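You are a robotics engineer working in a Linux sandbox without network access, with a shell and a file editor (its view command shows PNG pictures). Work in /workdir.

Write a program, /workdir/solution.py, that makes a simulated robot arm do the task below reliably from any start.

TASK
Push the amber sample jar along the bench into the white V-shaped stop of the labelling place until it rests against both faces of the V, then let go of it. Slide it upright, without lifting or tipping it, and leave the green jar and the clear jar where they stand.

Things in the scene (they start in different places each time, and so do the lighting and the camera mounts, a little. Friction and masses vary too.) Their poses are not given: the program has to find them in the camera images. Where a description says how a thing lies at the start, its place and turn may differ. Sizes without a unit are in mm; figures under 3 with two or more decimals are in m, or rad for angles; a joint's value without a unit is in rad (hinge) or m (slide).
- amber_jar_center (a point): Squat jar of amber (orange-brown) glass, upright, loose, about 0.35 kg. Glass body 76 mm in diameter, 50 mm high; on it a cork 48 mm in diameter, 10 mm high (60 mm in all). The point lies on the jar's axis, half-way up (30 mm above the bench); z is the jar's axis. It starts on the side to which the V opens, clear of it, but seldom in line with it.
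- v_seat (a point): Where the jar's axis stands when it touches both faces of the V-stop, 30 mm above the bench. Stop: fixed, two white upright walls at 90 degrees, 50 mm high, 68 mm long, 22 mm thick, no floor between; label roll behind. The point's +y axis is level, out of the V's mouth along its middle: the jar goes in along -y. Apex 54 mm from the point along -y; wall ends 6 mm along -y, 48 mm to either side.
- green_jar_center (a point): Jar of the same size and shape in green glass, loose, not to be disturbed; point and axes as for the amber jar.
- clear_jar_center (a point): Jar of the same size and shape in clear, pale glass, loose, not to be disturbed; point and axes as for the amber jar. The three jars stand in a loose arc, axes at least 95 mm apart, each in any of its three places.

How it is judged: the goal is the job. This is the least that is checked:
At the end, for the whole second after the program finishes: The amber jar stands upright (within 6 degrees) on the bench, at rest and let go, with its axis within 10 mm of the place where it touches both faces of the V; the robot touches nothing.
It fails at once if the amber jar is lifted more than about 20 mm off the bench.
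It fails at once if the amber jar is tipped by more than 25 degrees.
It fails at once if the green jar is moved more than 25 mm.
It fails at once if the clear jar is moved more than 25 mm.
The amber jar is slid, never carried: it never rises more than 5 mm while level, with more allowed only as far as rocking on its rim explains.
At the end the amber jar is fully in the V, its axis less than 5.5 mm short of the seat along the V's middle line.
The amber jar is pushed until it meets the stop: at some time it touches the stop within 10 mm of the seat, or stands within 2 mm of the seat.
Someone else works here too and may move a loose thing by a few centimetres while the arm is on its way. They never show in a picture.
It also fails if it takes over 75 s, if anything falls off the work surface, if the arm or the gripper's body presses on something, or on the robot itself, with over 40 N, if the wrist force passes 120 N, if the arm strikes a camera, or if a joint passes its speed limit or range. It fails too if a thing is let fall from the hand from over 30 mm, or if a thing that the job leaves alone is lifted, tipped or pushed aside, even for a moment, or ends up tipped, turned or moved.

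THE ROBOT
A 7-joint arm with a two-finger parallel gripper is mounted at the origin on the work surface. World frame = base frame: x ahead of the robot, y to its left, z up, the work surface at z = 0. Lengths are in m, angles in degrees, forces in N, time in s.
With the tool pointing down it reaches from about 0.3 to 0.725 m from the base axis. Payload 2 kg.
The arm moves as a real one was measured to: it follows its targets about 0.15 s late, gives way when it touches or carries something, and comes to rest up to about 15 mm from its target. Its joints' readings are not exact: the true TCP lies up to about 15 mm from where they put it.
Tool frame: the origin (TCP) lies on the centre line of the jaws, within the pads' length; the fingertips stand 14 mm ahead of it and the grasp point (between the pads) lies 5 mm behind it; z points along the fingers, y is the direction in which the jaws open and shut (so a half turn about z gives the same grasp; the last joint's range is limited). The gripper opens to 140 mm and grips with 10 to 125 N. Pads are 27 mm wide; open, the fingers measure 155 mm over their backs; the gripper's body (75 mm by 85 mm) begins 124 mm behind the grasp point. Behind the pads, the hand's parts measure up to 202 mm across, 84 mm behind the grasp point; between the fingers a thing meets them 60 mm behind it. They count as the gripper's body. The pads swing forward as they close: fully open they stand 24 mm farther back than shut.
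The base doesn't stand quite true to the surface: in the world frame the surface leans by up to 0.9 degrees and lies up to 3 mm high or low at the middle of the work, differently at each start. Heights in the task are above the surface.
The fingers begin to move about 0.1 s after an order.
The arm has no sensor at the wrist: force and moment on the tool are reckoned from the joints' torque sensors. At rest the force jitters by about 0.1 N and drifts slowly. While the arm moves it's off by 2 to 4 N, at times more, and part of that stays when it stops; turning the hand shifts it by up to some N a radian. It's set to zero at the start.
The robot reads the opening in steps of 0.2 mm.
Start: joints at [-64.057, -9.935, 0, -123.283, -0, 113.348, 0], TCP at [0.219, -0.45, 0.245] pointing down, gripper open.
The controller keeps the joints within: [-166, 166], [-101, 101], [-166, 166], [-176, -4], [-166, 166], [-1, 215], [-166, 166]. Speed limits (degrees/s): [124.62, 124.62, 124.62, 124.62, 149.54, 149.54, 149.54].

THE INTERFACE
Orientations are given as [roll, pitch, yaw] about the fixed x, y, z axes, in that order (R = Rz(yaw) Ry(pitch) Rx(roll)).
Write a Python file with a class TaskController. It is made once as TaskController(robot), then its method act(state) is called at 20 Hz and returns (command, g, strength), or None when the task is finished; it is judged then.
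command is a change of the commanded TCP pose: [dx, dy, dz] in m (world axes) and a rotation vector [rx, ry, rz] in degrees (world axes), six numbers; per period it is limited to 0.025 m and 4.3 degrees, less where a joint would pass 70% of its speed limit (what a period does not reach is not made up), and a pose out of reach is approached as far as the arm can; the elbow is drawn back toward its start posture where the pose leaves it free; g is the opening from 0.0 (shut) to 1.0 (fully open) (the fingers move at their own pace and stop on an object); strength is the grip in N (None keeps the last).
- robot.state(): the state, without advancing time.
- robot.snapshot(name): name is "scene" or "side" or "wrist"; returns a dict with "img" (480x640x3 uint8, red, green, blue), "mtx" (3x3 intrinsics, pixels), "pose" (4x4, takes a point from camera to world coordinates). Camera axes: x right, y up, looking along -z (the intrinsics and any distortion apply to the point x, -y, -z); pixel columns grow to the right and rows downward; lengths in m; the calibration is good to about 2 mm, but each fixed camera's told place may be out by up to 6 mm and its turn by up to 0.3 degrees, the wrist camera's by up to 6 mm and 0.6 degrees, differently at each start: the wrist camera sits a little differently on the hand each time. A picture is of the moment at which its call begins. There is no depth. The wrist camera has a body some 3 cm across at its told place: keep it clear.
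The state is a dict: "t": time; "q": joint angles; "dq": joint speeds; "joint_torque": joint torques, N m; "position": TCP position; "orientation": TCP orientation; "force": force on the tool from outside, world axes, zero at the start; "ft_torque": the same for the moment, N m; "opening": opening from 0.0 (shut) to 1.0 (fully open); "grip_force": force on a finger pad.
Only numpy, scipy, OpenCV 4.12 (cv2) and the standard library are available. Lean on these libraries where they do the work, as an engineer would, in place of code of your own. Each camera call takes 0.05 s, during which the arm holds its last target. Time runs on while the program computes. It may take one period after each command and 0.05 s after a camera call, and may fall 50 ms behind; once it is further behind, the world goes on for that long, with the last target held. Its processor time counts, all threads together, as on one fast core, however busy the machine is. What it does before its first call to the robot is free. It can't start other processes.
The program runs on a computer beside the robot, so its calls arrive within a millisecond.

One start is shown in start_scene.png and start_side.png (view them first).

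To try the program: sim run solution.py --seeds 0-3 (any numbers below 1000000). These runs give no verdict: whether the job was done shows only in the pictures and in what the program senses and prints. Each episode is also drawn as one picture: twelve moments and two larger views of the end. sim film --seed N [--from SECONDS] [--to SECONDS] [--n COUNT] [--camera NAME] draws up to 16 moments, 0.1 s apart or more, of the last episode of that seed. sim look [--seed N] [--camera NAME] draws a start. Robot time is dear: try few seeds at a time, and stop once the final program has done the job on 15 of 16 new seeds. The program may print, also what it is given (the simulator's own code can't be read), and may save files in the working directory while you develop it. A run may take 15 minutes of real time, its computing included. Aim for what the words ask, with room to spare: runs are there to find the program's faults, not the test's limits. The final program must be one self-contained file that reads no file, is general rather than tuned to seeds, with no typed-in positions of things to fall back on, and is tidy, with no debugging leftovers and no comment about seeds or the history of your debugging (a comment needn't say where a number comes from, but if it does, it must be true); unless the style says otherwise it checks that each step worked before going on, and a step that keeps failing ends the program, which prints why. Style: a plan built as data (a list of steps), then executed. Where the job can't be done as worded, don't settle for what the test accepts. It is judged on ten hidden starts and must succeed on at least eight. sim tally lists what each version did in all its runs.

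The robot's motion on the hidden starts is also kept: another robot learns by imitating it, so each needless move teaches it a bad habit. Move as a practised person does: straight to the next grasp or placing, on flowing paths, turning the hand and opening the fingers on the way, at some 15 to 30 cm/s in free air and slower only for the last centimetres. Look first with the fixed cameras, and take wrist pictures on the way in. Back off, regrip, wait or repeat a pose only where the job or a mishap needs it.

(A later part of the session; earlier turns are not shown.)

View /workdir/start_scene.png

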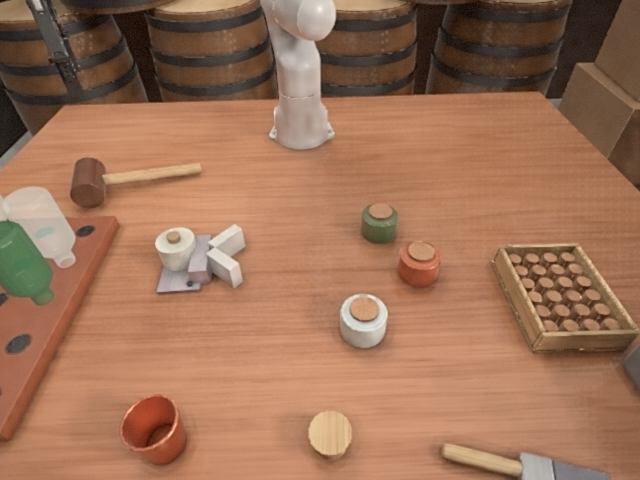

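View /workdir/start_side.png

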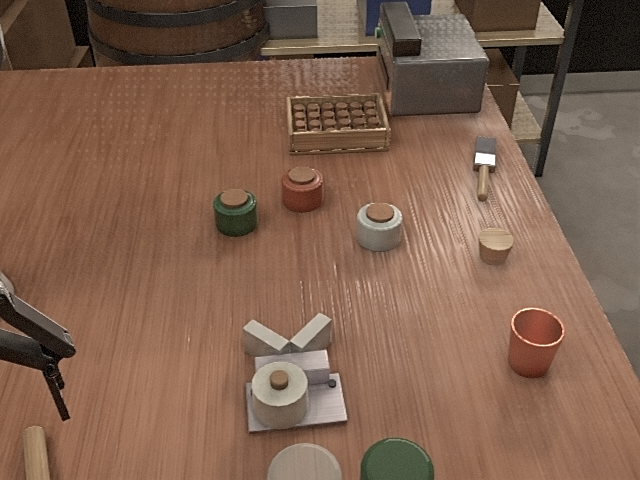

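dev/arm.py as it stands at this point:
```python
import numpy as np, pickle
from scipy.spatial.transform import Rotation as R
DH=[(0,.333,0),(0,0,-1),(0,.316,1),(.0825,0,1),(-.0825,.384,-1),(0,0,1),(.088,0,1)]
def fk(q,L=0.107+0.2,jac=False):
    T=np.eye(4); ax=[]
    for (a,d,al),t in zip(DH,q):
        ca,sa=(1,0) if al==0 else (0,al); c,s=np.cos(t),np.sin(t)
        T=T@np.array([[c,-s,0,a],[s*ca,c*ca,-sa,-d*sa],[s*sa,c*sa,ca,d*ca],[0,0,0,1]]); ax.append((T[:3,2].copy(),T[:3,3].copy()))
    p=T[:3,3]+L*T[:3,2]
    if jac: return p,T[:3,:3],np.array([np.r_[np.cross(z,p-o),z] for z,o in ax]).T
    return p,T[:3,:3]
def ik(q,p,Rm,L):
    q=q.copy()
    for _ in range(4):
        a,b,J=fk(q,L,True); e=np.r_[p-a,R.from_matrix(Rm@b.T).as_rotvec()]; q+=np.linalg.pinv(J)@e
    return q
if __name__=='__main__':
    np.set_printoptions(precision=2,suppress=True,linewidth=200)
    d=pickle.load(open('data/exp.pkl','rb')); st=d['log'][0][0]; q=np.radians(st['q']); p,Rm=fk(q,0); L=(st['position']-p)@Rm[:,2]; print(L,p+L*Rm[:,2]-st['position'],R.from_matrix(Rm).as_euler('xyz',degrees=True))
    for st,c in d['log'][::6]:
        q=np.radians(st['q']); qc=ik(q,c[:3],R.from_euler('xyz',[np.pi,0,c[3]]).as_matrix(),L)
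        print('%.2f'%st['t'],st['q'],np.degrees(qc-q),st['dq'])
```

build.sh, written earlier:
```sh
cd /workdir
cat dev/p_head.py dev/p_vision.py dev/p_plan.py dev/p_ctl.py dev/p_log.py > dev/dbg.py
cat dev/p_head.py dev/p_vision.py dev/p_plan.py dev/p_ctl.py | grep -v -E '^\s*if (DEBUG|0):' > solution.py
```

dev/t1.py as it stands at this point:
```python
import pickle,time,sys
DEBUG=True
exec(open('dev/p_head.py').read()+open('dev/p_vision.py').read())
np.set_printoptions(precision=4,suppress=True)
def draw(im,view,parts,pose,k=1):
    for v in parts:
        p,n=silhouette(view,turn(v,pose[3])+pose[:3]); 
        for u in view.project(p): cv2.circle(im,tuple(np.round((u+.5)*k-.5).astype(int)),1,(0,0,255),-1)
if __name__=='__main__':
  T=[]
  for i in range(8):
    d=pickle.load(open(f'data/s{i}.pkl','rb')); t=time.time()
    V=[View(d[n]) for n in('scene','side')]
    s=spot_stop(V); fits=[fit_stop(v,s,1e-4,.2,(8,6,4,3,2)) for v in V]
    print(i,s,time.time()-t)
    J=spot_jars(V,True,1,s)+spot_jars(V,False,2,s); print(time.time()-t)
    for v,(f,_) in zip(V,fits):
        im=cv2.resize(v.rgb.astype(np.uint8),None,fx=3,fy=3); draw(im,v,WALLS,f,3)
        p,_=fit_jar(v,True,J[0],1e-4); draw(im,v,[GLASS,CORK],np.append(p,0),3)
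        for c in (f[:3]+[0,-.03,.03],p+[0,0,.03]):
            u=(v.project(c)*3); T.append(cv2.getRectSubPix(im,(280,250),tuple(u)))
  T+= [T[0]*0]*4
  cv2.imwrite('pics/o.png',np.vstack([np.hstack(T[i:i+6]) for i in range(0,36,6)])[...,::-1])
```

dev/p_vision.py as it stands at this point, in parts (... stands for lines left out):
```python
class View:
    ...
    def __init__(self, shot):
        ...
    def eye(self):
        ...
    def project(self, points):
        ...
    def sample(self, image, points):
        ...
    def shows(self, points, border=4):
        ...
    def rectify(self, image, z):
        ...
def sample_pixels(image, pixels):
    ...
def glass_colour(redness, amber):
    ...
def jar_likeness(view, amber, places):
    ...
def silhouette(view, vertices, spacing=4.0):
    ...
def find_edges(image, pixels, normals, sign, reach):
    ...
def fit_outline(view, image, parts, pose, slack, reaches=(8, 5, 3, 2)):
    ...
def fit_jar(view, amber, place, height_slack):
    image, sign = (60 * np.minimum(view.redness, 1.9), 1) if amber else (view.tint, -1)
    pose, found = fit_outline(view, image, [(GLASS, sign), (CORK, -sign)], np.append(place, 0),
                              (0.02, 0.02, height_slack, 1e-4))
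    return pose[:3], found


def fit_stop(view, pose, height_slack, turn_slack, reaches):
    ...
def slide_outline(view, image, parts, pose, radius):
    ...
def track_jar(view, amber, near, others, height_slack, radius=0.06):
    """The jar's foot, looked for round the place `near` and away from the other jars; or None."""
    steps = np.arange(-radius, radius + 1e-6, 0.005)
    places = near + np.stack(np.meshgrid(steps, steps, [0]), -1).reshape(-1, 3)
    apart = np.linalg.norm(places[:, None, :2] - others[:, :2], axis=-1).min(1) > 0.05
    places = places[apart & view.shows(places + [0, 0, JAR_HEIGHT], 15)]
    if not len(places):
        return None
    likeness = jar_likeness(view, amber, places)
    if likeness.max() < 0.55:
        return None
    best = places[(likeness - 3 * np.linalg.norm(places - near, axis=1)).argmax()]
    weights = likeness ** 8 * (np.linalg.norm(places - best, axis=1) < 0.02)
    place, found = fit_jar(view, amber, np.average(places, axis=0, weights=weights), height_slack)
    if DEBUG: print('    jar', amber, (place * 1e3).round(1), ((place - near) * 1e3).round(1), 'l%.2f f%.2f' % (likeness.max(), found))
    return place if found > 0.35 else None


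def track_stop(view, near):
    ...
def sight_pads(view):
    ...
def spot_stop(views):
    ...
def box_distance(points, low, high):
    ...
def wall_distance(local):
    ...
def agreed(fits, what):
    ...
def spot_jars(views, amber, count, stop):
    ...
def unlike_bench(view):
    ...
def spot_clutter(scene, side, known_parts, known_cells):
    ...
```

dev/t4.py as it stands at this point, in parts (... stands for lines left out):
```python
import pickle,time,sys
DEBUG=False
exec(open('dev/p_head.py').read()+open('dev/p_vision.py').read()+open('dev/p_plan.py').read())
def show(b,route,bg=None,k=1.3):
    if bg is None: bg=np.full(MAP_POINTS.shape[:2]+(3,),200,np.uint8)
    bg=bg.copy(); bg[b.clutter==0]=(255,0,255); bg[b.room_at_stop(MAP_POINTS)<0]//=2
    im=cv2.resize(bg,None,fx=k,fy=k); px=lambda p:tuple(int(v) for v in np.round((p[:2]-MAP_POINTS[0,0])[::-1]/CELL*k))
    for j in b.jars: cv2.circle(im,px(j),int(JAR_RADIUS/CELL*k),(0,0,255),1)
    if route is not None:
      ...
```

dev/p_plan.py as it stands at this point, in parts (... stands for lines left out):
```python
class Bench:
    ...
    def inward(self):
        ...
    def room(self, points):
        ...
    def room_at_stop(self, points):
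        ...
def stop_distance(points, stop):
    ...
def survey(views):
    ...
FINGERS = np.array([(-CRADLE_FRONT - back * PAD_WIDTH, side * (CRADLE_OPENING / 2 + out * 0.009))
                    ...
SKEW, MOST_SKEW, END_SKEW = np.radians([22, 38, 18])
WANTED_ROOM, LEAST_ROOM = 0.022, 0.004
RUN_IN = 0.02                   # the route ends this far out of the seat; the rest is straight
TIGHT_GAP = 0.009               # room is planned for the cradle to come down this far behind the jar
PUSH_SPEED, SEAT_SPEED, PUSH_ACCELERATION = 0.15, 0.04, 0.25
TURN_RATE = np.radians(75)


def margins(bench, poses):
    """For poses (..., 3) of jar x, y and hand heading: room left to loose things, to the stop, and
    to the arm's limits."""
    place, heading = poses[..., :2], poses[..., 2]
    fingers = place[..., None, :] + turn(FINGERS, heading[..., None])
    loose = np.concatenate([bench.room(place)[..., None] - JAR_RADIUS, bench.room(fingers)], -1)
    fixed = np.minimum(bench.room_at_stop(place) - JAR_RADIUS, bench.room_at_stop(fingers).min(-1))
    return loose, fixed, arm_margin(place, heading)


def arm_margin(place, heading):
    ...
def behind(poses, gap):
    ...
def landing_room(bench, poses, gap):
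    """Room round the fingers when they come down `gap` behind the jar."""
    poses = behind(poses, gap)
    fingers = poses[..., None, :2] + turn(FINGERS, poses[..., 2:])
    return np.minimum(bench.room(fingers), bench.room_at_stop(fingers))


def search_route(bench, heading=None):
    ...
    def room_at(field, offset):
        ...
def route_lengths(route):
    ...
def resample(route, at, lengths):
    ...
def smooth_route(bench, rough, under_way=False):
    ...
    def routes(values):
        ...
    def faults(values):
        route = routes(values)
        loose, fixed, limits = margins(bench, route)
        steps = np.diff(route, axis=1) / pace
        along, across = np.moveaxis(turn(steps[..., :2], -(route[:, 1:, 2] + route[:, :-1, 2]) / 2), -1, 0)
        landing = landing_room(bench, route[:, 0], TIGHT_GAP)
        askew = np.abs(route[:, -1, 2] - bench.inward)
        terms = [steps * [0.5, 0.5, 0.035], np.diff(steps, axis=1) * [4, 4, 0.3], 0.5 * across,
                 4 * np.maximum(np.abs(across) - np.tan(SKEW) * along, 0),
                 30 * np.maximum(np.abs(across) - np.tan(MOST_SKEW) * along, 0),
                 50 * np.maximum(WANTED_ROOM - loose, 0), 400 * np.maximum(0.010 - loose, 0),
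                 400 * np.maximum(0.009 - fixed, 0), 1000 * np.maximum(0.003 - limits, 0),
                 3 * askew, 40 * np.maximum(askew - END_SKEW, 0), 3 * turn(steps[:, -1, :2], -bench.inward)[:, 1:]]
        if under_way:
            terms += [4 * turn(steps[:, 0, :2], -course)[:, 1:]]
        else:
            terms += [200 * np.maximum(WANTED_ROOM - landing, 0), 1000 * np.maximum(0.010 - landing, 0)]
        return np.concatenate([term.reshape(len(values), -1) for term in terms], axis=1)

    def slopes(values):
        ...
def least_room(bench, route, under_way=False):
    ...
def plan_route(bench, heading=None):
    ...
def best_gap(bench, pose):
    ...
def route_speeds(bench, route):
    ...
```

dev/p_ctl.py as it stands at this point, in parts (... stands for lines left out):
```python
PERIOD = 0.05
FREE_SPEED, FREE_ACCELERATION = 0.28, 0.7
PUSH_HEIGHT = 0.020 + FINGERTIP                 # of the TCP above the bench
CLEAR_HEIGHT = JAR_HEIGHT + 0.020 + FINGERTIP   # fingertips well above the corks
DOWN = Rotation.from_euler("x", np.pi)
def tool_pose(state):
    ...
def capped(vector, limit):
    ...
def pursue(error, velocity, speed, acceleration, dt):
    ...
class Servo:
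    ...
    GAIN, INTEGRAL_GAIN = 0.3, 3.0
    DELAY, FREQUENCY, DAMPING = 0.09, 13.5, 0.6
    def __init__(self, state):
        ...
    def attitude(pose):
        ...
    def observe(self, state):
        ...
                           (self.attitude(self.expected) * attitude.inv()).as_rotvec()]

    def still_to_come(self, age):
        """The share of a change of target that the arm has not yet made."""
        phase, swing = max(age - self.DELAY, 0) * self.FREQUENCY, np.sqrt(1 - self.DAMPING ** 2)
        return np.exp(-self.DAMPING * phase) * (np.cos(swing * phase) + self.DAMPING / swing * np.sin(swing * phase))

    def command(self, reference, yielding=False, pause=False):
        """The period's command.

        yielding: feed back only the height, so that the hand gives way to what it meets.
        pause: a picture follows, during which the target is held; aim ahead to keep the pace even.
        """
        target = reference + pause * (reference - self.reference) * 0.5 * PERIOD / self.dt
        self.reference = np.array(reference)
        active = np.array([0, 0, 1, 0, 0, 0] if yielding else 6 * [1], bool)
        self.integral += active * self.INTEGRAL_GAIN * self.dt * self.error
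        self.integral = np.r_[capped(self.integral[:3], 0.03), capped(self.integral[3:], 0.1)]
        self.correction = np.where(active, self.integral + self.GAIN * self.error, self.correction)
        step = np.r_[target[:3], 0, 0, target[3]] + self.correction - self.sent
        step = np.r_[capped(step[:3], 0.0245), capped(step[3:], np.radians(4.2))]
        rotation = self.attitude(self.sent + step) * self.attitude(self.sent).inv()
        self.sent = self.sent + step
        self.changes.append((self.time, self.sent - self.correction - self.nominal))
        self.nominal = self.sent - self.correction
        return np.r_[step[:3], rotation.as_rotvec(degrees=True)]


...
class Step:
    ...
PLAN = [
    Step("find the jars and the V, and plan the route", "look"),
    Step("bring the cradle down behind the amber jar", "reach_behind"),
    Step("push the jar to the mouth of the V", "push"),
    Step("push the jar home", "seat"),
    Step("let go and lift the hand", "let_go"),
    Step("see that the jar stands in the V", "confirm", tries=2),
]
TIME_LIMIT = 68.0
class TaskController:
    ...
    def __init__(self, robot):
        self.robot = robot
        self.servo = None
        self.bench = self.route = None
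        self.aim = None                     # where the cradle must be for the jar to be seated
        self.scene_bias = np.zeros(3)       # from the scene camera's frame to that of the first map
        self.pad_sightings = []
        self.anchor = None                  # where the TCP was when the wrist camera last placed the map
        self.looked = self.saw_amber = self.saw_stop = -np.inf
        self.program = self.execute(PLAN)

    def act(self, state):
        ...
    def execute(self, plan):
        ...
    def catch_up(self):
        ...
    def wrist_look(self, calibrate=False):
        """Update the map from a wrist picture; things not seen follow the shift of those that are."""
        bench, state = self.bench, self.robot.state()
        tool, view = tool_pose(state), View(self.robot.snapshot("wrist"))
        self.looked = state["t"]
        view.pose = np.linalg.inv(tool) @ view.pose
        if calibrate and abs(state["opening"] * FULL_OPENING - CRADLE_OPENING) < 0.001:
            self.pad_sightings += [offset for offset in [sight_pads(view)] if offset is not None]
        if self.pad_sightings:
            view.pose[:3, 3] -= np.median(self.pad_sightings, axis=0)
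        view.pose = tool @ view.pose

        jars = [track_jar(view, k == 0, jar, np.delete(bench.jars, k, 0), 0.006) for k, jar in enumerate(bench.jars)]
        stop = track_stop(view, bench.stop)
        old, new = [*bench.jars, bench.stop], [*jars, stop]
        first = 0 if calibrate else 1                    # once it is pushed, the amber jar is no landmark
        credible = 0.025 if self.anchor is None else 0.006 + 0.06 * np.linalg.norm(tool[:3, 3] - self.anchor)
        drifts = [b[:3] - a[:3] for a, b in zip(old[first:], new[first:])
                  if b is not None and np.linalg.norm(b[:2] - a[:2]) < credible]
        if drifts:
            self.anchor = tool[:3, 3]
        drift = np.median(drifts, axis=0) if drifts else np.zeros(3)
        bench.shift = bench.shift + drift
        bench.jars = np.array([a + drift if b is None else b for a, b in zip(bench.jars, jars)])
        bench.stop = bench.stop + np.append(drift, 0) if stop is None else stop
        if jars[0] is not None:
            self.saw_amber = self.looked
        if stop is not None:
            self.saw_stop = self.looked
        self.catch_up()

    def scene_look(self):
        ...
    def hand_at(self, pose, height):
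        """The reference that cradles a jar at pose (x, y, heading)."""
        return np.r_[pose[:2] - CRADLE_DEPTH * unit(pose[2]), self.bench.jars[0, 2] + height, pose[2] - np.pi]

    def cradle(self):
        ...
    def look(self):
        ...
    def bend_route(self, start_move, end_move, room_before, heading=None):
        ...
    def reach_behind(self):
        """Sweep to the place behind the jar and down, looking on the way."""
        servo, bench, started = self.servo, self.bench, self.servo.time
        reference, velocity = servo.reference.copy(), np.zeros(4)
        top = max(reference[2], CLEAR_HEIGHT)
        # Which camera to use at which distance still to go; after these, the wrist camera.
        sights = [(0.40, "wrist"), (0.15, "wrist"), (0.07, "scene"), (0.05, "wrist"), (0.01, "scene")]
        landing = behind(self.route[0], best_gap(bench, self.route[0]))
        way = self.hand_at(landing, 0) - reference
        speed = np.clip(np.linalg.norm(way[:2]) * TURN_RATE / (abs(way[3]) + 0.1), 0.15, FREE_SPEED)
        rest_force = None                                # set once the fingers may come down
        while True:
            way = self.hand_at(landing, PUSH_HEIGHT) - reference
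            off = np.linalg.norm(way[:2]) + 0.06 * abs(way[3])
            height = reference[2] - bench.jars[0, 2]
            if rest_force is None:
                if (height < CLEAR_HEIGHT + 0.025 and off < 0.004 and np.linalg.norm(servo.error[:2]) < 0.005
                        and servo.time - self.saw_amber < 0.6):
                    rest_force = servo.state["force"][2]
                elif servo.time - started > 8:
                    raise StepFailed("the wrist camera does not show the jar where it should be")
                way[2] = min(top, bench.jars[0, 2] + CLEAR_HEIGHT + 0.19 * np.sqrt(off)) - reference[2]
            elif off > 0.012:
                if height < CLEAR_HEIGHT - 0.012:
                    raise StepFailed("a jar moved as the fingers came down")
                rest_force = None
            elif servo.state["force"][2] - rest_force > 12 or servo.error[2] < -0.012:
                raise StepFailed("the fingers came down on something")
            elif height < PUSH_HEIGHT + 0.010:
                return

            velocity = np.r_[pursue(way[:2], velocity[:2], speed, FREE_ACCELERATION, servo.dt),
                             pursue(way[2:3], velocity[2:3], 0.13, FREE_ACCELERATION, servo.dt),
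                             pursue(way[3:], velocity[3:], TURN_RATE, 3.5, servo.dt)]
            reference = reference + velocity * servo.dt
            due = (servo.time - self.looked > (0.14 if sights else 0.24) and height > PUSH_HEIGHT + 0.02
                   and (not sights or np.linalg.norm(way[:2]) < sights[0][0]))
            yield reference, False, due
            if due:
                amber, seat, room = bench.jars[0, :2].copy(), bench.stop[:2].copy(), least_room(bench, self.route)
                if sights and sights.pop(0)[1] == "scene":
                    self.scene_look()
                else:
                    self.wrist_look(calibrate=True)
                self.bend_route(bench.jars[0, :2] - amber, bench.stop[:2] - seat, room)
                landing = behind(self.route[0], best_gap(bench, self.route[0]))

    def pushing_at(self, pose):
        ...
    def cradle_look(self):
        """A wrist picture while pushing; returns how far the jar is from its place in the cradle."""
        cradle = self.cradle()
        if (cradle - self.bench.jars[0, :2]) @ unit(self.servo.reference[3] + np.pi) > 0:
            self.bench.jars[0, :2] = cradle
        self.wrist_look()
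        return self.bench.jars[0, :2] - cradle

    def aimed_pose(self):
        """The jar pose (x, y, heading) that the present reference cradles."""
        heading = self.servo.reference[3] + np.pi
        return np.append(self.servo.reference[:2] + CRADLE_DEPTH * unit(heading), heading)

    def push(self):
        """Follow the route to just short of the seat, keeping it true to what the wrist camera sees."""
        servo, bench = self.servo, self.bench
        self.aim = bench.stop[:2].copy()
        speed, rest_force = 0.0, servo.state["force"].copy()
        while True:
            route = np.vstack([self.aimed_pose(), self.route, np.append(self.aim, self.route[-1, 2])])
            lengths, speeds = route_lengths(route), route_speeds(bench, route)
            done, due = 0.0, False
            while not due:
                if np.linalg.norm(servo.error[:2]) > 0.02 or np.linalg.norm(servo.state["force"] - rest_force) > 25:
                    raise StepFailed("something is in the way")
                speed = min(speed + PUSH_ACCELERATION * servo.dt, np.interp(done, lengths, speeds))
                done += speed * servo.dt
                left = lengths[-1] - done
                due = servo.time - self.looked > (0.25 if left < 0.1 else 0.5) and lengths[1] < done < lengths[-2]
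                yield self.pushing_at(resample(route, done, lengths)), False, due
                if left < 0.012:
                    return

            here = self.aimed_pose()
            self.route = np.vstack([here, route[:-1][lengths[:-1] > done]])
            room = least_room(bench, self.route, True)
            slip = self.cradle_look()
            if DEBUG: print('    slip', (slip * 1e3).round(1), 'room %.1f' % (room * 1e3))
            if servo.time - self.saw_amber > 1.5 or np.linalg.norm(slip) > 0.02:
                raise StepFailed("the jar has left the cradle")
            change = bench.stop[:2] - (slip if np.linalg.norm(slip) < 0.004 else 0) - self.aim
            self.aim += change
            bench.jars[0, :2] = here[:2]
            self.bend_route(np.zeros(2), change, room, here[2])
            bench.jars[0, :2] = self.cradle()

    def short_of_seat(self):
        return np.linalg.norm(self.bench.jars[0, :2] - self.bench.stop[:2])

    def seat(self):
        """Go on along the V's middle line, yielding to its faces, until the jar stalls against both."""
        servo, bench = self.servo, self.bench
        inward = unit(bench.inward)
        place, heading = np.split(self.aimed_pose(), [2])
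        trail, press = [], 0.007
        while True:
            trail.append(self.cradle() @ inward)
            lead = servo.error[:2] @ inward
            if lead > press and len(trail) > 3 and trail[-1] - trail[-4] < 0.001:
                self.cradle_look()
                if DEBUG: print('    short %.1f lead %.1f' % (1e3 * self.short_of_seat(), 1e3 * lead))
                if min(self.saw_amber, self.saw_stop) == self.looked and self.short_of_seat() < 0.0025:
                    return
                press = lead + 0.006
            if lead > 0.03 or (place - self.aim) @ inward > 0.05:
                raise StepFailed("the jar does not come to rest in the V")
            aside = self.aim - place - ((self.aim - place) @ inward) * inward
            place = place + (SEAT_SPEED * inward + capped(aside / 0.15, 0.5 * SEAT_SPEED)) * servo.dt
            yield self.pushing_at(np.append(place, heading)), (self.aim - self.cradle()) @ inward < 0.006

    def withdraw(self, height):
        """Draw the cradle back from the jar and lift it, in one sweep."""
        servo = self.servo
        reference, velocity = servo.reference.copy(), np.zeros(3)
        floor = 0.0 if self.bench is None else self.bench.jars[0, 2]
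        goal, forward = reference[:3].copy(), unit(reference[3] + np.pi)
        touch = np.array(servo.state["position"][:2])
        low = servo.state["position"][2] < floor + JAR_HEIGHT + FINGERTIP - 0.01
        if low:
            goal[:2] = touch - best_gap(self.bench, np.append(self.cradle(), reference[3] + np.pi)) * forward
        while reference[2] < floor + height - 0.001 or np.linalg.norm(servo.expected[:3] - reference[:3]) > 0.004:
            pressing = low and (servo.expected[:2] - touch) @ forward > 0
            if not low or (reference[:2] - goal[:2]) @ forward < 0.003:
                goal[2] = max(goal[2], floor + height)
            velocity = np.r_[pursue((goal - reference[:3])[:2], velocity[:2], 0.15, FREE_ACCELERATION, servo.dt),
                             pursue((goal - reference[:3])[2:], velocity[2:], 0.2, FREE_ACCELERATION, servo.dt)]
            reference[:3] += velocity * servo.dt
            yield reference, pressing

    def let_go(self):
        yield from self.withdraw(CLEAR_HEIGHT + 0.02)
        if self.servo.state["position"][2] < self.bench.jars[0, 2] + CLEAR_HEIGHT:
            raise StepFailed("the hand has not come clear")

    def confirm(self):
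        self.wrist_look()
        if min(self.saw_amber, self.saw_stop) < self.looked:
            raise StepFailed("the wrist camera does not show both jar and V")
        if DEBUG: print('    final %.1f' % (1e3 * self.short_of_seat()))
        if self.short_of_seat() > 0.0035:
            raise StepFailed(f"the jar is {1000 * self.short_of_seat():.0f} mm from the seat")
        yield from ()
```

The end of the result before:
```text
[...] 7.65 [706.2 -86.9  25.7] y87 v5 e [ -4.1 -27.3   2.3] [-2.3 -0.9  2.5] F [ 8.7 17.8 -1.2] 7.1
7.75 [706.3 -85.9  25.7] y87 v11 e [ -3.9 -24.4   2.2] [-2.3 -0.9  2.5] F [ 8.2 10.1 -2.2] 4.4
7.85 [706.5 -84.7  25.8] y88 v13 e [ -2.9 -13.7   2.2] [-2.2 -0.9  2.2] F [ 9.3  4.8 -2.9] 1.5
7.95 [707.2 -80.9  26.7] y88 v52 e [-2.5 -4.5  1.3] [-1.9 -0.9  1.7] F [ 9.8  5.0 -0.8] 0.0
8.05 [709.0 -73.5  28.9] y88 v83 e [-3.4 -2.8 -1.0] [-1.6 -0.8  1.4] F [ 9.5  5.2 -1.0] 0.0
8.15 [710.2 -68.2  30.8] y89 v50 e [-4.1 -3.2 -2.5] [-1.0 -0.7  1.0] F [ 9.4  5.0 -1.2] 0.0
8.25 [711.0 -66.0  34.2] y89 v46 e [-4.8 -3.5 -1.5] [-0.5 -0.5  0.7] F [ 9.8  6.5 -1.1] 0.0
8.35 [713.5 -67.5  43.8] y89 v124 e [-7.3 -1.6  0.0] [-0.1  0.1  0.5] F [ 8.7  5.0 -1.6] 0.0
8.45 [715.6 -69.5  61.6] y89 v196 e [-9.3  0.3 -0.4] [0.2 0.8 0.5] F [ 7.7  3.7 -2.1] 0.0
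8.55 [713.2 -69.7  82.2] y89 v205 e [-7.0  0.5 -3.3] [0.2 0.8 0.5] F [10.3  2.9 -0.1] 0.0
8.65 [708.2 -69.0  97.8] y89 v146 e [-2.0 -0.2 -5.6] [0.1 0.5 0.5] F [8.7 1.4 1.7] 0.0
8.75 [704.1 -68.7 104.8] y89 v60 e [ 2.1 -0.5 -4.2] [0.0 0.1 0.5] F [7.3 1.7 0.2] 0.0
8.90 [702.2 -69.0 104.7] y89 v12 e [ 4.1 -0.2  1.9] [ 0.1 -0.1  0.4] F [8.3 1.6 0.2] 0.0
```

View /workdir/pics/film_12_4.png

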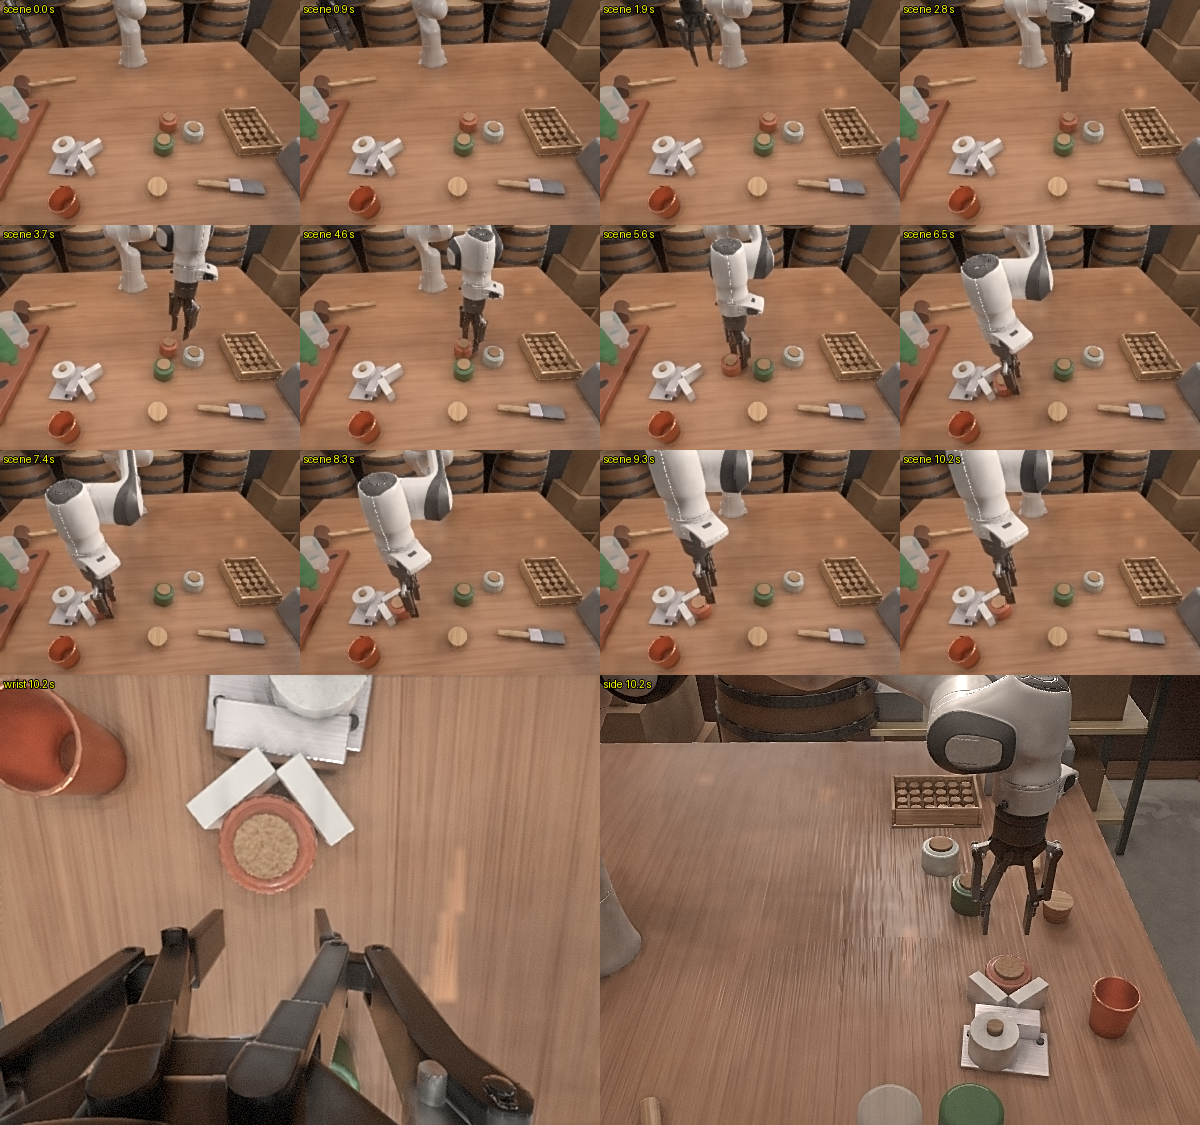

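```bash
cd /workdir; cat > dev/fr.py <<'E'
import numpy as np,pickle,sys,glob
sys.path.insert(0,'dev'); from arm import *
np.set_printoptions(precision=2,suppress=True,linewidth=200)
def lag(t,U,D=.09,w=13.5,z=.6):
    ph=np.maximum(t[:,None]-t[None]-D,0)*w; s=np.sqrt(1-z*z); H=1-np.exp(-z*ph)*(np.cos(s*ph)+z/s*np.sin(s*ph))
    return np.tensordot(H,np.diff(U,axis=0,prepend=0*U[:1]),1)
runs=[pickle.load(open(f,'rb'))['log'][:-1] for f in sorted(glob.glob('data/run_*.pkl'))]
f0=np.radians([.45,.3,.3,.4,1.,1.2,1.4])
for k in (1,2,4,10):
  A=[];B=[]
  for L in runs:
    t=np.array([l[0]['t'] for l in L]); ref=np.array([np.r_[l[1][:3],0,0,l[1][3]] for l in L]); dr=np.diff(ref,axis=0,prepend=ref[:1])
    z=np.zeros(7); F=[]
    for l,d in zip(L,dr):
        J=fk(np.radians(l[0]['q']),.336866,True)[2]; dq=np.linalg.pinv(J)@d; z=np.clip(z+k*dq,-f0,f0)
        F.append(np.c_[J*z/f0*np.pi/180])
    v=dr/np.maximum(np.diff(t,prepend=-1),.05)[:,None]
    F=np.concatenate([lag(t,np.array(F)),lag(t,v)[...,None]],-1); d=np.array([l[2] for l in L])+lag(t,np.array([l[3] for l in L]))
    ok=np.array([l[0]['grip_force']<2.2 for l in L]); W=np.array([1,1,1,.15,.15,.15])*1e3
    A.append((F*W[:,None])[ok].reshape(-1,8)); B.append((d*W)[ok].ravel())
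  x=np.linalg.lstsq(np.vstack(A),np.concatenate(B),rcond=None)[0]
  print(k,x,[ '%.1f->%.1f'%(b.std(),(b-a@x).std()) for a,b in zip(A,B)])
  if k==4:
    for a,b in zip(A,B): print('   ',np.linalg.lstsq(a,b,rcond=None)[0])
E
python3 dev/fr.py
```

```text
1 [-0.45  0.   -0.17 -0.01 -0.02  0.72  0.95  0.03] ['4.3->2.9', '3.8->2.6', '4.2->3.3']
2 [-0.45 -0.02 -0.17  0.    0.09  0.65  0.88  0.03] ['4.3->3.1', '3.8->2.7', '4.2->3.3']
4 [-0.43 -0.05 -0.17 -0.01  0.16  0.54  0.82  0.03] ['4.3->3.2', '3.8->2.9', '4.2->3.4']
    [-0.36 -0.01 -0.19 -0.01  0.13  0.72  0.99  0.03]
    [-0.48 -0.12 -0.09 -0.06  0.12  0.42  0.73  0.03]
    [-0.56 -0.   -0.29  0.02  0.25  0.48  0.62  0.03]
10 [-0.41 -0.05 -0.16 -0.01  0.23  0.5   0.81  0.02] ['4.3->3.3', '3.8->2.9', '4.2->3.5']
```

```bash
cd /workdir; python3 - <<'E'
s=open('dev/fr.py').read()
s=s.replace("for l,d in zip(L,dr):","for l,d,dt in zip(L,dr,np.maximum(np.diff(t,prepend=-1),.05)):").replace("np.c_[J*z/f0*np.pi/180]","np.c_[J*z/f0*np.pi/180,J*dq/dt]")
s=s.replace("F=np.concatenate([lag(t,np.array(F)),lag(t,v)[...,None]],-1)","F=lag(t,np.array(F))").replace("reshape(-1,8)","reshape(-1,14)")
s=s.replace("ok=np.array([l[0]['grip_force']<2.2 for l in L])","ok=np.array([l[0]['grip_force']<2.2 and l[0]['t']>3 for l in L])")
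open('dev/fr.py','w').write(s)
E
python3 dev/fr.py
```

```text
1 [-0.21 -0.1  -0.01 -0.1  -0.03  0.54  0.66  0.    0.05  0.01  0.05  0.17  0.08  0.03] ['4.2->2.7', '3.5->2.2', '4.0->3.0']
2 [-0.18 -0.15 -0.03 -0.1   0.21  0.48  0.66 -0.    0.05  0.02  0.05  0.14  0.08  0.02] ['4.2->2.7', '3.5->2.2', '4.0->3.0']
4 [-0.09 -0.16 -0.03 -0.14  0.48  0.24  0.67 -0.01  0.06  0.02  0.05  0.11  0.1   0.02] ['4.2->2.8', '3.5->2.3', '4.0->3.1']
    [-0.11 -0.09  0.03 -0.13  0.58  0.42  0.55 -0.01  0.05  0.01  0.05  0.1   0.11  0.03]
    [-0.02 -0.09  0.09 -0.04  0.76  0.12  1.12 -0.04  0.04  0.02  0.04  0.08  0.11 -0.05]
    [-0.06 -0.33 -0.18 -0.28  0.33  0.08  0.6  -0.    0.07  0.06  0.06  0.11  0.08  0.02]
10 [-0.05 -0.16  0.   -0.15  0.55  0.11  0.64 -0.01  0.06  0.01  0.05  0.1   0.1   0.02] ['4.2->2.8', '3.5->2.3', '4.0->3.2']
```

```bash
cd /workdir; cat > dev/fr2.py <<'E'
import numpy as np,pickle,sys,glob,cv2
sys.path.insert(0,'dev'); from arm import *
np.set_printoptions(precision=2,suppress=True,linewidth=200)
def lag(t,U,D=.09,w=13.5,z=.6):
    ph=np.maximum(t[:,None]-t[None]-D,0)*w; s=np.sqrt(1-z*z); H=1-np.exp(-z*ph)*(np.cos(s*ph)+z/s*np.sin(s*ph))
    return np.tensordot(H,np.diff(U,axis=0,prepend=0*U[:1]),1)
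im=np.full((900,1750,3),255,np.uint8)
for r,f in enumerate(sorted(glob.glob('data/run_*.pkl'))[:3]):
    L=pickle.load(open(f,'rb'))['log'][:-1]
    t=np.array([l[0]['t'] for l in L]); d=np.array([l[2] for l in L])+lag(t,np.array([l[3] for l in L]))
    E=np.degrees([np.linalg.pinv(fk(np.radians(l[0]['q']),.336866,True)[2])@x for l,x in zip(L,d)]); V=np.array([l[0]['dq'] for l in L])
    for j in range(7):
        o=np.array([125+250*j,150+300*r]); cv2.line(im,o-[120,0],o+[120,0],(200,)*3); cv2.line(im,o-[0,140],o+[0,140],(200,)*3)
        for k in(-2,-1,1,2): cv2.line(im,o+[-5,45*k],o+[5,45*k],(0,)*3)
        P=(o+np.c_[V[:,j]*4,-E[:,j]*45]).astype(int)
        for i in range(1,len(P)): cv2.line(im,P[i-1],P[i],(255-int(t[i]*25),0,int(t[i]*25)),1)
cv2.imwrite('pics/o.png',im)
E
python3 dev/fr2.py
```

View /workdir/pics/o.png

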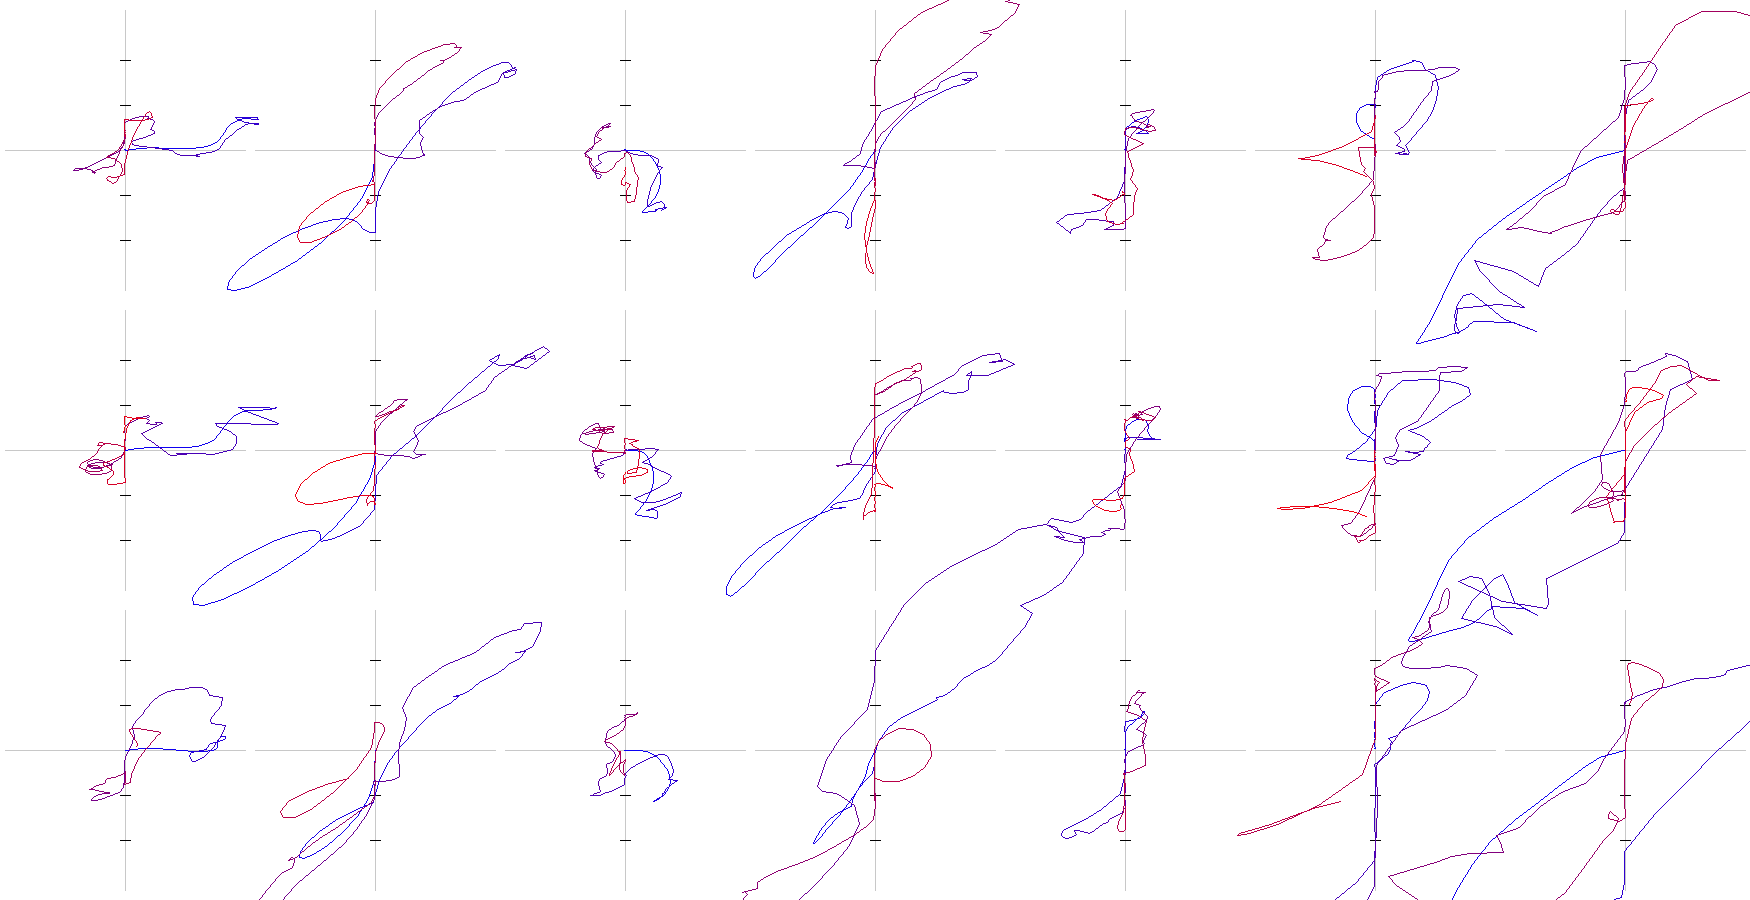

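```bash
cd /workdir; cat > dev/fr.py <<'E'
import numpy as np,pickle,sys,glob
sys.path.insert(0,'dev'); from arm import *
np.set_printoptions(precision=2,suppress=True,linewidth=200)
def lag(t,U,D=.09,w=13.5,z=.6):
    ph=np.maximum(t[:,None]-t[None]-D,0)*w; s=np.sqrt(1-z*z); H=1-np.exp(-z*ph)*(np.cos(s*ph)+z/s*np.sin(s*ph))
    return np.tensordot(H,np.diff(U,axis=0,prepend=0*U[:1]),1)
def hp(t,U):
    H=np.exp(-2.5*np.maximum(t[:,None]-t[None]-.1,0))*(t[:,None]>=t[None]); return np.tensordot(H,np.diff(U,axis=0,prepend=0*U[:1]),1)
runs=[pickle.load(open(f,'rb'))['log'][:-1] for f in sorted(glob.glob('data/run_*.pkl'))]
f0=np.radians([.5,.5,.3,.6,1.2,1.5,1.2])
for pull in (0,.5,1.):
 for k in (.7,1,2,4):
  A=[];B=[]
  for L in runs:
    t=np.array([l[0]['t'] for l in L]); ref=np.array([np.r_[l[1][:3],0,0,l[1][3]] for l in L]); dr=np.diff(ref,axis=0,prepend=ref[:1])
    z=np.zeros(7); F=[]
    for l,d,dt in zip(L,dr,np.maximum(np.diff(t,prepend=-1),.05)):
        J=fk(np.radians(l[0]['q']),.336866,True)[2]; P=np.linalg.pinv(J); dq=P@d+pull*(np.eye(7)-P@J)@np.radians(l[0]['dq'])*dt; z=np.clip(z+k*dq,-f0,f0)
        F.append(np.c_[J*z/f0*np.pi/180,J*dq/dt])
    F=hp(t,lag(t,np.array(F))); d=hp(t,np.array([l[2] for l in L])+lag(t,np.array([l[3] for l in L])))
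    ok=np.array([l[0]['grip_force']<2.2 and l[0]['t']>2.5 for l in L]); W=np.array([1,1,.5,.1,.1,.05])*1e3
    A.append((F*W[:,None])[ok].reshape(-1,14)); B.append((d*W)[ok].ravel())
  x=np.linalg.lstsq(np.vstack(A),np.concatenate(B),rcond=None)[0]
  print(pull,k,x,[ '%.1f->%.1f'%(b.std(),(b-a@x).std()) for a,b in zip(A,B)])
E
python3 dev/fr.py
```

```text
0 0.7 [ 0.16 -0.54  0.17 -0.07  0.07  0.44  0.95 -0.02  0.05 -0.01  0.04  0.14  0.06  0.03] ['2.2->1.6', '1.6->1.4', '2.6->1.8']
0 1 [ 0.15 -0.48  0.19 -0.06  0.19  0.46  0.9  -0.02  0.04 -0.01  0.04  0.13  0.05  0.03] ['2.2->1.6', '1.6->1.4', '2.6->1.8']
0 2 [ 0.11 -0.36  0.19 -0.05  0.12  0.44  0.76 -0.02  0.04 -0.01  0.04  0.13  0.05  0.03] ['2.2->1.6', '1.6->1.3', '2.6->1.9']
0 4 [ 0.07 -0.31  0.17 -0.07 -0.15  0.24  0.55 -0.02  0.04 -0.01  0.04  0.15  0.05  0.03] ['2.2->1.7', '1.6->1.4', '2.6->1.9']
0.5 0.7 [ 0.12 -0.53  0.24 -0.07  0.34  0.46  1.03 -0.02  0.05 -0.02  0.04  0.12  0.06  0.03] ['2.2->1.5', '1.6->1.4', '2.6->1.7']
0.5 1 [ 0.13 -0.47  0.26 -0.06  0.45  0.48  1.02 -0.02  0.05 -0.03  0.04  0.11  0.06  0.03] ['2.2->1.5', '1.6->1.3', '2.6->1.7']
0.5 2 [ 0.09 -0.36  0.26 -0.05  0.23  0.45  0.83 -0.02  0.04 -0.03  0.04  0.12  0.05  0.03] ['2.2->1.6', '1.6->1.3', '2.6->1.8']
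0.5 4 [ 0.06 -0.31  0.24 -0.08 -0.02  0.25  0.63 -0.01  0.04 -0.02  0.04  0.14  0.05  0.03] ['2.2->1.6', '1.6->1.4', '2.6->1.9']
1.0 0.7 [ 0.25 -0.52  0.29 -0.07  0.92  0.48  1.24 -0.03  0.05 -0.04  0.04  0.06  0.06  0.03] ['2.2->1.5', '1.6->1.4', '2.6->1.7']
1.0 1 [ 0.24 -0.47  0.25 -0.07  0.8   0.47  1.15 -0.02  0.04 -0.03  0.04  0.06  0.05  0.03] ['2.2->1.6', '1.6->1.4', '2.6->1.7']
1.0 2 [ 0.14 -0.36  0.19 -0.05  0.28  0.43  0.82 -0.01  0.04 -0.02  0.04  0.1   0.05  0.03] ['2.2->1.8', '1.6->1.4', '2.6->1.8']
1.0 4 [ 0.1  -0.3   0.14 -0.08  0.21  0.24  0.63 -0.01  0.04 -0.01  0.04  0.09  0.06  0.03] ['2.2->1.9', '1.6->1.5', '2.6->1.9']
```

```bash
cd /workdir; cat > dev/t10.py <<'E'
import sys; sys.path.insert(0,'dev')
from t4 import *
np.set_printoptions(precision=2,suppress=True,linewidth=200)
for i in range(8):
    d=pickle.load(open(f'data/s{i}.pkl','rb')); V=[View(d[n]) for n in('scene','side')]; b=survey(V); out=''
    for name,f in (('tint',lambda v:v.tint),('red',lambda v:60*np.clip(v.redness,0,1.9)),('mix',lambda v:.5*v.tint+40*np.clip(v.redness,-.2,1.9))):
        F=[[fit_outline(v,f(v),[(GLASS,-1),(CORK,1)],np.append(j,0),(.02,.02,1e-4,1e-4)) for v in V] for j in b.jars[1:]]
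        out+=f' {name} '+str(np.array([[x[1] for x in y] for y in F]).ravel())+str(((F[0][0][0]-F[0][1][0])-(F[1][0][0]-F[1][1][0]))[:2].round(4)*1e3)
    print(out)
E
python3 dev/t10.py
```

```text
 tint [0.46 0.43 0.94 0.72][-5.5  0.2] red [0.69 0.57 0.79 0.75][-8.6  0. ] mix [0.66 0.57 0.87 0.74][-7.2 -1.1]
 tint [0.46 0.49 0.76 0.67][0.4 2.8] red [0.77 0.68 0.8  0.65][2.  1.4] mix [0.77 0.63 0.79 0.68][1.3 1.9]
 tint [0.55 0.52 0.81 0.76][-4.5 -1.8] red [0.8  0.65 0.76 0.79][-2.8 -2.2] mix [0.77 0.59 0.81 0.81][-3.7 -2.5]
 tint [0.6  0.37 0.81 0.41][-3.2 -1.2] red [0.73 0.53 0.78 0.44][-3.2 -1.1] mix [0.72 0.47 0.79 0.46][-3.5 -1.4]
 tint [0.47 0.36 0.85 0.45][ 0.7 -1.4] red [0.79 0.51 0.81 0.54][-0.9 -0.4] mix [0.71 0.49 0.84 0.52][-1.7 -0.1]
 tint [0.48 0.53 0.85 0.61][-1.6  0.3] red [0.6  0.71 0.85 0.64][-1.6  0.4] mix [0.62 0.62 0.86 0.69][-1.1 -0.2]
 tint [0.4  0.45 0.71 0.69][6.9 2.6] red [0.74 0.67 0.69 0.71][2.6 2.1] mix [0.64 0.68 0.72 0.72][2.7 2.3]
 tint [0.46 0.43 0.77 0.41][ 0.2 -2.5] red [0.74 0.6  0.73 0.35][-1.3 -2.8] mix [0.68 0.55 0.79 0.4 ][-1.8 -2.8]
```

```bash
cd /workdir; python3 - <<'E'
s=open('dev/p_vision.py').read()
s=s.replace("image, sign = (60 * np.minimum(view.redness, 1.9), 1) if amber else (view.tint, -1)","image, sign = 60 * np.clip(view.redness, 0, 1.9), 1 if amber else -1")
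s=s.replace("return place if found > 0.35 else None","return place if found > 0.3 and found * likeness.max() > 0.28 else None")
open('dev/p_vision.py','w').write(s)
s=open('dev/p_plan.py').read()
s=s.replace("        terms = [steps","        aside, out = np.moveaxis(turn(route[..., :2] - bench.stop[:2], -bench.stop[3]), -1, 0)\n        terms = [steps")
s=s.replace("3 * turn(steps[:, -1, :2], -bench.inward)[:, 1:]]","3 * turn(steps[:, -1, :2], -bench.inward)[:, 1:],\n                 100 * (aside - aside[:, -1:]) * ramp(np.hypot(aside, out), 0.07, 0.03)]")
open('dev/p_plan.py','w').write(s)
s=open('dev/p_ctl.py').read()
s=s.replace("def command(self, reference, yielding=False, pause=False):","def command(self, reference, soft=None, pause=False):")
s=s.replace("yielding: feed back only the height, so that the hand gives way to what it meets.","soft: a level direction in which the hand is left to give way to what it meets.")
s=s.replace('''        active = np.array([0, 0, 1, 0, 0, 0] if yielding else 6 * [1], bool)
        self.integral += active * self.INTEGRAL_GAIN * self.dt * self.error
''','''        error = self.error.copy()
        if soft is not None:
            error[:2] -= (error[:2] @ soft) * soft
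            error[3:5] = 0
        self.integral += self.INTEGRAL_GAIN * self.dt * error
''').replace("np.where(active, self.integral + self.GAIN * self.error, self.correction)","self.integral + self.GAIN * error")
s=s.replace(", False, due",", None, due")
s=s.replace("        bench.stop = bench.stop + np.append(drift, 0) if stop is None else stop\n        if jars[0] is not None:\n","        bench.stop = bench.stop + np.append(drift, 0) if stop is None else stop\n        if jars[0] is not None:\n            self.level += 0.4 * (jars[0][2] - self.level)\n")
s=s.replace("self.bench.jars[0, 2] + height","self.level + height").replace("reference[2] - bench.jars[0, 2]","reference[2] - self.level").replace("bench.jars[0, 2] + CLEAR_HEIGHT + 0.19","self.level + CLEAR_HEIGHT + 0.19").replace("self.bench.jars[0, 2] + CLEAR_HEIGHT:","self.level + CLEAR_HEIGHT:")
s=s.replace("        self.pad_sightings = []\n","        self.level = 0.0                    # height of the bench under the amber jar, by the arm's readings\n        self.pad_sightings = []\n")
a=s.index("    def seat(self)"); b=s.index("    def let_go")
s=s[:a]+'''    def seat(self):
        """Go on along the V's middle line until the jar stalls against both faces."""
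        servo, bench = self.servo, self.bench
        inward = unit(bench.inward)
        place, heading = np.split(self.aimed_pose(), [2])
        trail, press = [], 0.007
        while True:
            aside = self.aim - place - ((self.aim - place) @ inward) * inward
            place = place + (SEAT_SPEED * inward + capped(aside / 0.15, 0.5 * SEAT_SPEED)) * servo.dt
            touching = (self.aim - self.cradle()) @ inward < 0.008
            due = not trail and servo.time - self.saw_stop > 0.5
            yield self.pushing_at(np.append(place, heading)), inward if touching else None, due
            if due:
                self.aim = self.aim_for(self.cradle_look())
            trail.append(self.cradle() @ inward)
            lead = servo.error[:2] @ inward
            if lead > press and len(trail) > 3 and trail[-1] - trail[-4] < 0.001:
                self.aim = self.aim_for(self.cradle_look())
                if DEBUG: print('    short %.1f lead %.1f' % (1e3 * self.short_of_seat(), 1e3 * lead))
                if min(self.saw_amber, self.saw_stop) == self.looked and self.short_of_seat() < 0.002:
                    return
                press = lead + 0.006
            if lead > 0.03 or (place - self.aim) @ inward > 0.05:
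                raise StepFailed("the jar does not come to rest in the V")

    def withdraw(self, height):
        """Draw the cradle back from the jar and lift it, in one sweep; slowly while close to something."""
        servo = self.servo
        reference, velocity = servo.reference.copy(), np.zeros(3)
        goal, forward = reference[:3].copy(), unit(reference[3] + np.pi)
        touch, over_corks = np.array(servo.state["position"][:2]), self.level + JAR_HEIGHT + FINGERTIP
        low, cramped = servo.state["position"][2] < over_corks - 0.01, False
        if low:
            pose = np.append(self.cradle(), reference[3] + np.pi)
            gap = best_gap(self.bench, pose)
            goal[:2] = touch - gap * forward
            cramped = gap < 0.012 or self.bench.room(fingers_at(behind(pose, gap))).min() < WANTED_ROOM
        while reference[2] < self.level + height - 0.001 or abs(servo.expected[2] - reference[2]) > 0.004:
            pressing = low and (servo.expected[:2] - touch) @ forward > 0
            if (reference[:2] - goal[:2]) @ forward < 0.005:
                goal[2] = max(goal[2], self.level + height)
            lift = 0.06 if cramped and reference[2] < over_corks else 0.17
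            velocity = np.r_[pursue((goal - reference[:3])[:2], velocity[:2], 0.15, FREE_ACCELERATION, servo.dt),
                             pursue((goal - reference[:3])[2:], velocity[2:], lift, FREE_ACCELERATION, servo.dt)]
            reference[:3] += velocity * servo.dt
            yield reference, forward if pressing else None

'''+s[b:]
s=s.replace("change = bench.stop[:2] - (slip if np.linalg.norm(slip) < 0.004 else 0) - self.aim","change = self.aim_for(slip) - self.aim")
s=s.replace("    def aimed_pose(self):",'''    def aim_for(self, slip):
        """Where to take the cradle; a small slip is an error of sight, which the V's place shares."""
        return self.bench.stop[:2] - (slip if np.linalg.norm(slip) < 0.004 else 0)

    def aimed_pose(self):''')
open('dev/p_ctl.py','w').write(s)
s=open('dev/p_plan.py').read()
s=s.replace("def margins(bench",'''def fingers_at(poses):
    return poses[..., None, :2] + turn(FINGERS, poses[..., 2:])


def margins(bench''').replace("    fingers = place[..., None, :] + turn(FINGERS, heading[..., None])\n","    fingers = fingers_at(poses)\n").replace("    poses = behind(poses, gap)\n    fingers = poses[..., None, :2] + turn(FINGERS, poses[..., 2:])\n","    fingers = fingers_at(behind(poses, gap))\n")
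open('dev/p_plan.py','w').write(s)
E
cat > dev/sum.py <<'E'
import pickle,numpy as np,sys,re
txt=open(sys.argv[1]).read(); np.set_printoptions(precision=1,suppress=True,linewidth=200)
for blk in re.split(r'(?m)^(?=seed \d+: )',txt)[1:]:
    L=blk.splitlines(); print(L[0],L[1].split('limit):')[-1])
    for l in L:
        if re.search('PLAN|RESHAPE|short|final|Could|Stopped|Done|Error|Trace|File',l): print('   ',l.strip())
    h=re.search(r'log (\w+)',blk)
    if not h: print(blk[-1500:]); continue
    T={m[1]:float(m[0]) for m in re.findall(r'(?m)^    (\d+\.\d+) (\w+)$',blk)}
    D=pickle.load(open(f'data/run_{h[1]}.pkl','rb'))['log']; t=np.array([l[0]['t'] for l in D]); e=np.array([l[2][:3] for l in D])*1e3; z=np.array([l[0]['position'][2] for l in D]); yaw=np.array([l[1][3] for l in D])
    lat=np.abs(-e[:,0]*np.sin(yaw)+e[:,1]*np.cos(yaw)); n=np.hypot(e[:,0],e[:,1])
    pads=np.array([[float(x) for x in m.split()] for m in re.findall(r'pads \[(.*?)\]',blk)])
    if 'let_go' in T: print('    ',h[1],T,'err land %.1f push-lat %.1f lift-lat %.1f'%(n[(t<T['push']+.15)&(z<.068)].max(initial=0),lat[(t>T['push'])&(t<T['seat'])].max(),lat[(t>T['let_go'])&(z<.06)].max()),'minroom',min(map(float,re.findall(r'\] room (\S+)',blk)),default=0),'q7 %.0f'%max(abs(l[0]['q'][6]) for l in D))
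    print('     pads',np.median(pads,0)[:3],pads.std(0)[:3],re.findall(r'pads .* f(\S+)',blk),'slips',re.findall(r'slip (\[.*?\])',blk))
    print('     amber l',min(re.findall(r'jar True.* l(\S+)',blk)),'f',min(re.findall(r'jar True.* f(\S+)',blk)),'stop f',re.findall(r'stop .* f(\S+)',blk))
E
sh dev/build.sh; OMP_NUM_THREADS=1 python3 dev/t9.py; sim run dev/dbg.py --seeds 0,1,3,5 > data/o1.txt; python3 dev/sum.py data/o1.txt
```

```text
[[-99.    0.   -2.9   0.    0.    0. ]
 [  3.3   6.9   0.    0.2   0.8   0.8]
 [  9.6  14.1   2.9   0.7   1.9   0.9]
 [ 14.5  14.1   4.8   2.3   7.6   0.9]
 [ 20.8  14.1  59.5  13.6  34.5   1. ]
 [ 64.   14.1 108.5  23.4  99.    1.1]
 [ 79.8  14.1 131.2  26.1 129.7   1.3]
 [109.1  14.1 150.7  46.  384.2   1.8]]
seed 0: ran (9.79 s, 0.19 s of it while the program computed)  {'wrist_N': 14.2, 'joint_speed': 0.35}
    PLAN room 21.7 fixed 14.1 lim 101.1 [277. 254.]
    short 0.1 lead 15.8
    final 0.3
    Done: the amber jar stands in the V.
     7b5af9 {'look': 0.0, 'reach_behind': 0.29, 'push': 3.74, 'seat': 6.29, 'let_go': 7.19, 'confirm': 8.44} err land 1.4 push-lat 4.5 lift-lat 4.5 minroom 23.8 q7 100
     pads [ 4.8 -1.3  0.1] [0.4 0.2 0.4] ['0.58', '0.40', '0.52', '0.55'] slips ['[-2.8 -6.9]', '[-0.1 -0.3]', '[-0.  -0.1]', '[0.1 0.1]', '[0.1 0.2]']
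     amber l 0.82 f 0.46 stop f ['0.70', '0.83', '0.69']
seed 1: ran (8.59 s, 0.14 s of it while the program computed)  {'wrist_N': 13.24, 'joint_speed': 0.35}
    PLAN room 19.3 fixed 14.1 lim 94.4 [286. 288.]
    short 0.3 lead 12.5
    final 0.4
    Done: the amber jar stands in the V.
     7a7fb2 {'look': 0.0, 'reach_behind': 0.24, 'push': 3.79, 'seat': 5.24, 'let_go': 6.04, 'confirm': 7.24} err land 0.9 push-lat 9.0 lift-lat 14.8 minroom 41.4 q7 107
     pads [3.6 4.1 0.7] [0.3 0.4 0.2] ['0.48', '0.40', '0.38', '0.32', '0.30'] slips ['[0.4 0.2]', '[0.5 0.5]', '[0.6 0.4]']
     amber l 0.82 f 0.57 stop f ['0.72', '0.42', '0.73', '0.68']
seed 3: ran (9.61 s, 0.16 s of it while the program computed)  {'wrist_N': 16.64, 'joint_speed': 0.34}; upsets: ['amber_jar was moved 25 mm at 2.0 s']
    PLAN room 29.5 fixed 14.1 lim 66.8 [262. 271.]
    RESHAPE 30.0 -> 20.0
    PLAN room 20.1 fixed 14.1 lim 78.2 [288. 272.]
    short 3.9 lead 8.7
    short 0.2 lead 21.5
    final 0.6
    Done: the amber jar stands in the V.
     e0b515 {'look': 0.0, 'reach_behind': 0.21, 'push': 3.76, 'seat': 6.01, 'let_go': 7.01, 'confirm': 8.26} err land 1.5 push-lat 2.2 lift-lat 14.0 minroom 43.0 q7 110
     pads [ 0.9  0.3 -0.4] [0.2 0.  0.3] ['0.50', '0.47', '0.59', '0.55', '0.54'] slips ['[-0.8  0. ]', '[-0.7  0.2]', '[-0.7  0.3]', '[-0.6  0.4]']
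     amber l 0.86 f 0.62 stop f ['0.79', '0.40', '0.69', '0.80', '0.70']
seed 5: ran (9.56 s, 0.16 s of it while the program computed)  {'wrist_N': 15.95, 'joint_speed': 0.34}
    PLAN room 21.7 fixed 14.1 lim 108.4 [280. 256.]
    short 7.4 lead 9.2
    short 0.4 lead 21.1
    final 0.4
    Done: the amber jar stands in the V.
     08eb68 {'look': 0.0, 'reach_behind': 0.26, 'push': 3.76, 'seat': 5.91, 'let_go': 6.96, 'confirm': 8.21} err land 0.9 push-lat 5.8 lift-lat 4.9 minroom 21.4 q7 91
     pads [-4.6 -1.6  1.5] [0.5 0.8 0.9] ['0.52', '0.23', '0.39', '0.42', '0.30'] slips ['[-1.  -0.1]', '[-0.4  0.8]', '[-0.5  0.6]', '[-0.4  0.5]']
     amber l 0.65 f 0.40 stop f ['0.07', '0.77', '0.49', '0.72', '0.84', '0.73']
```

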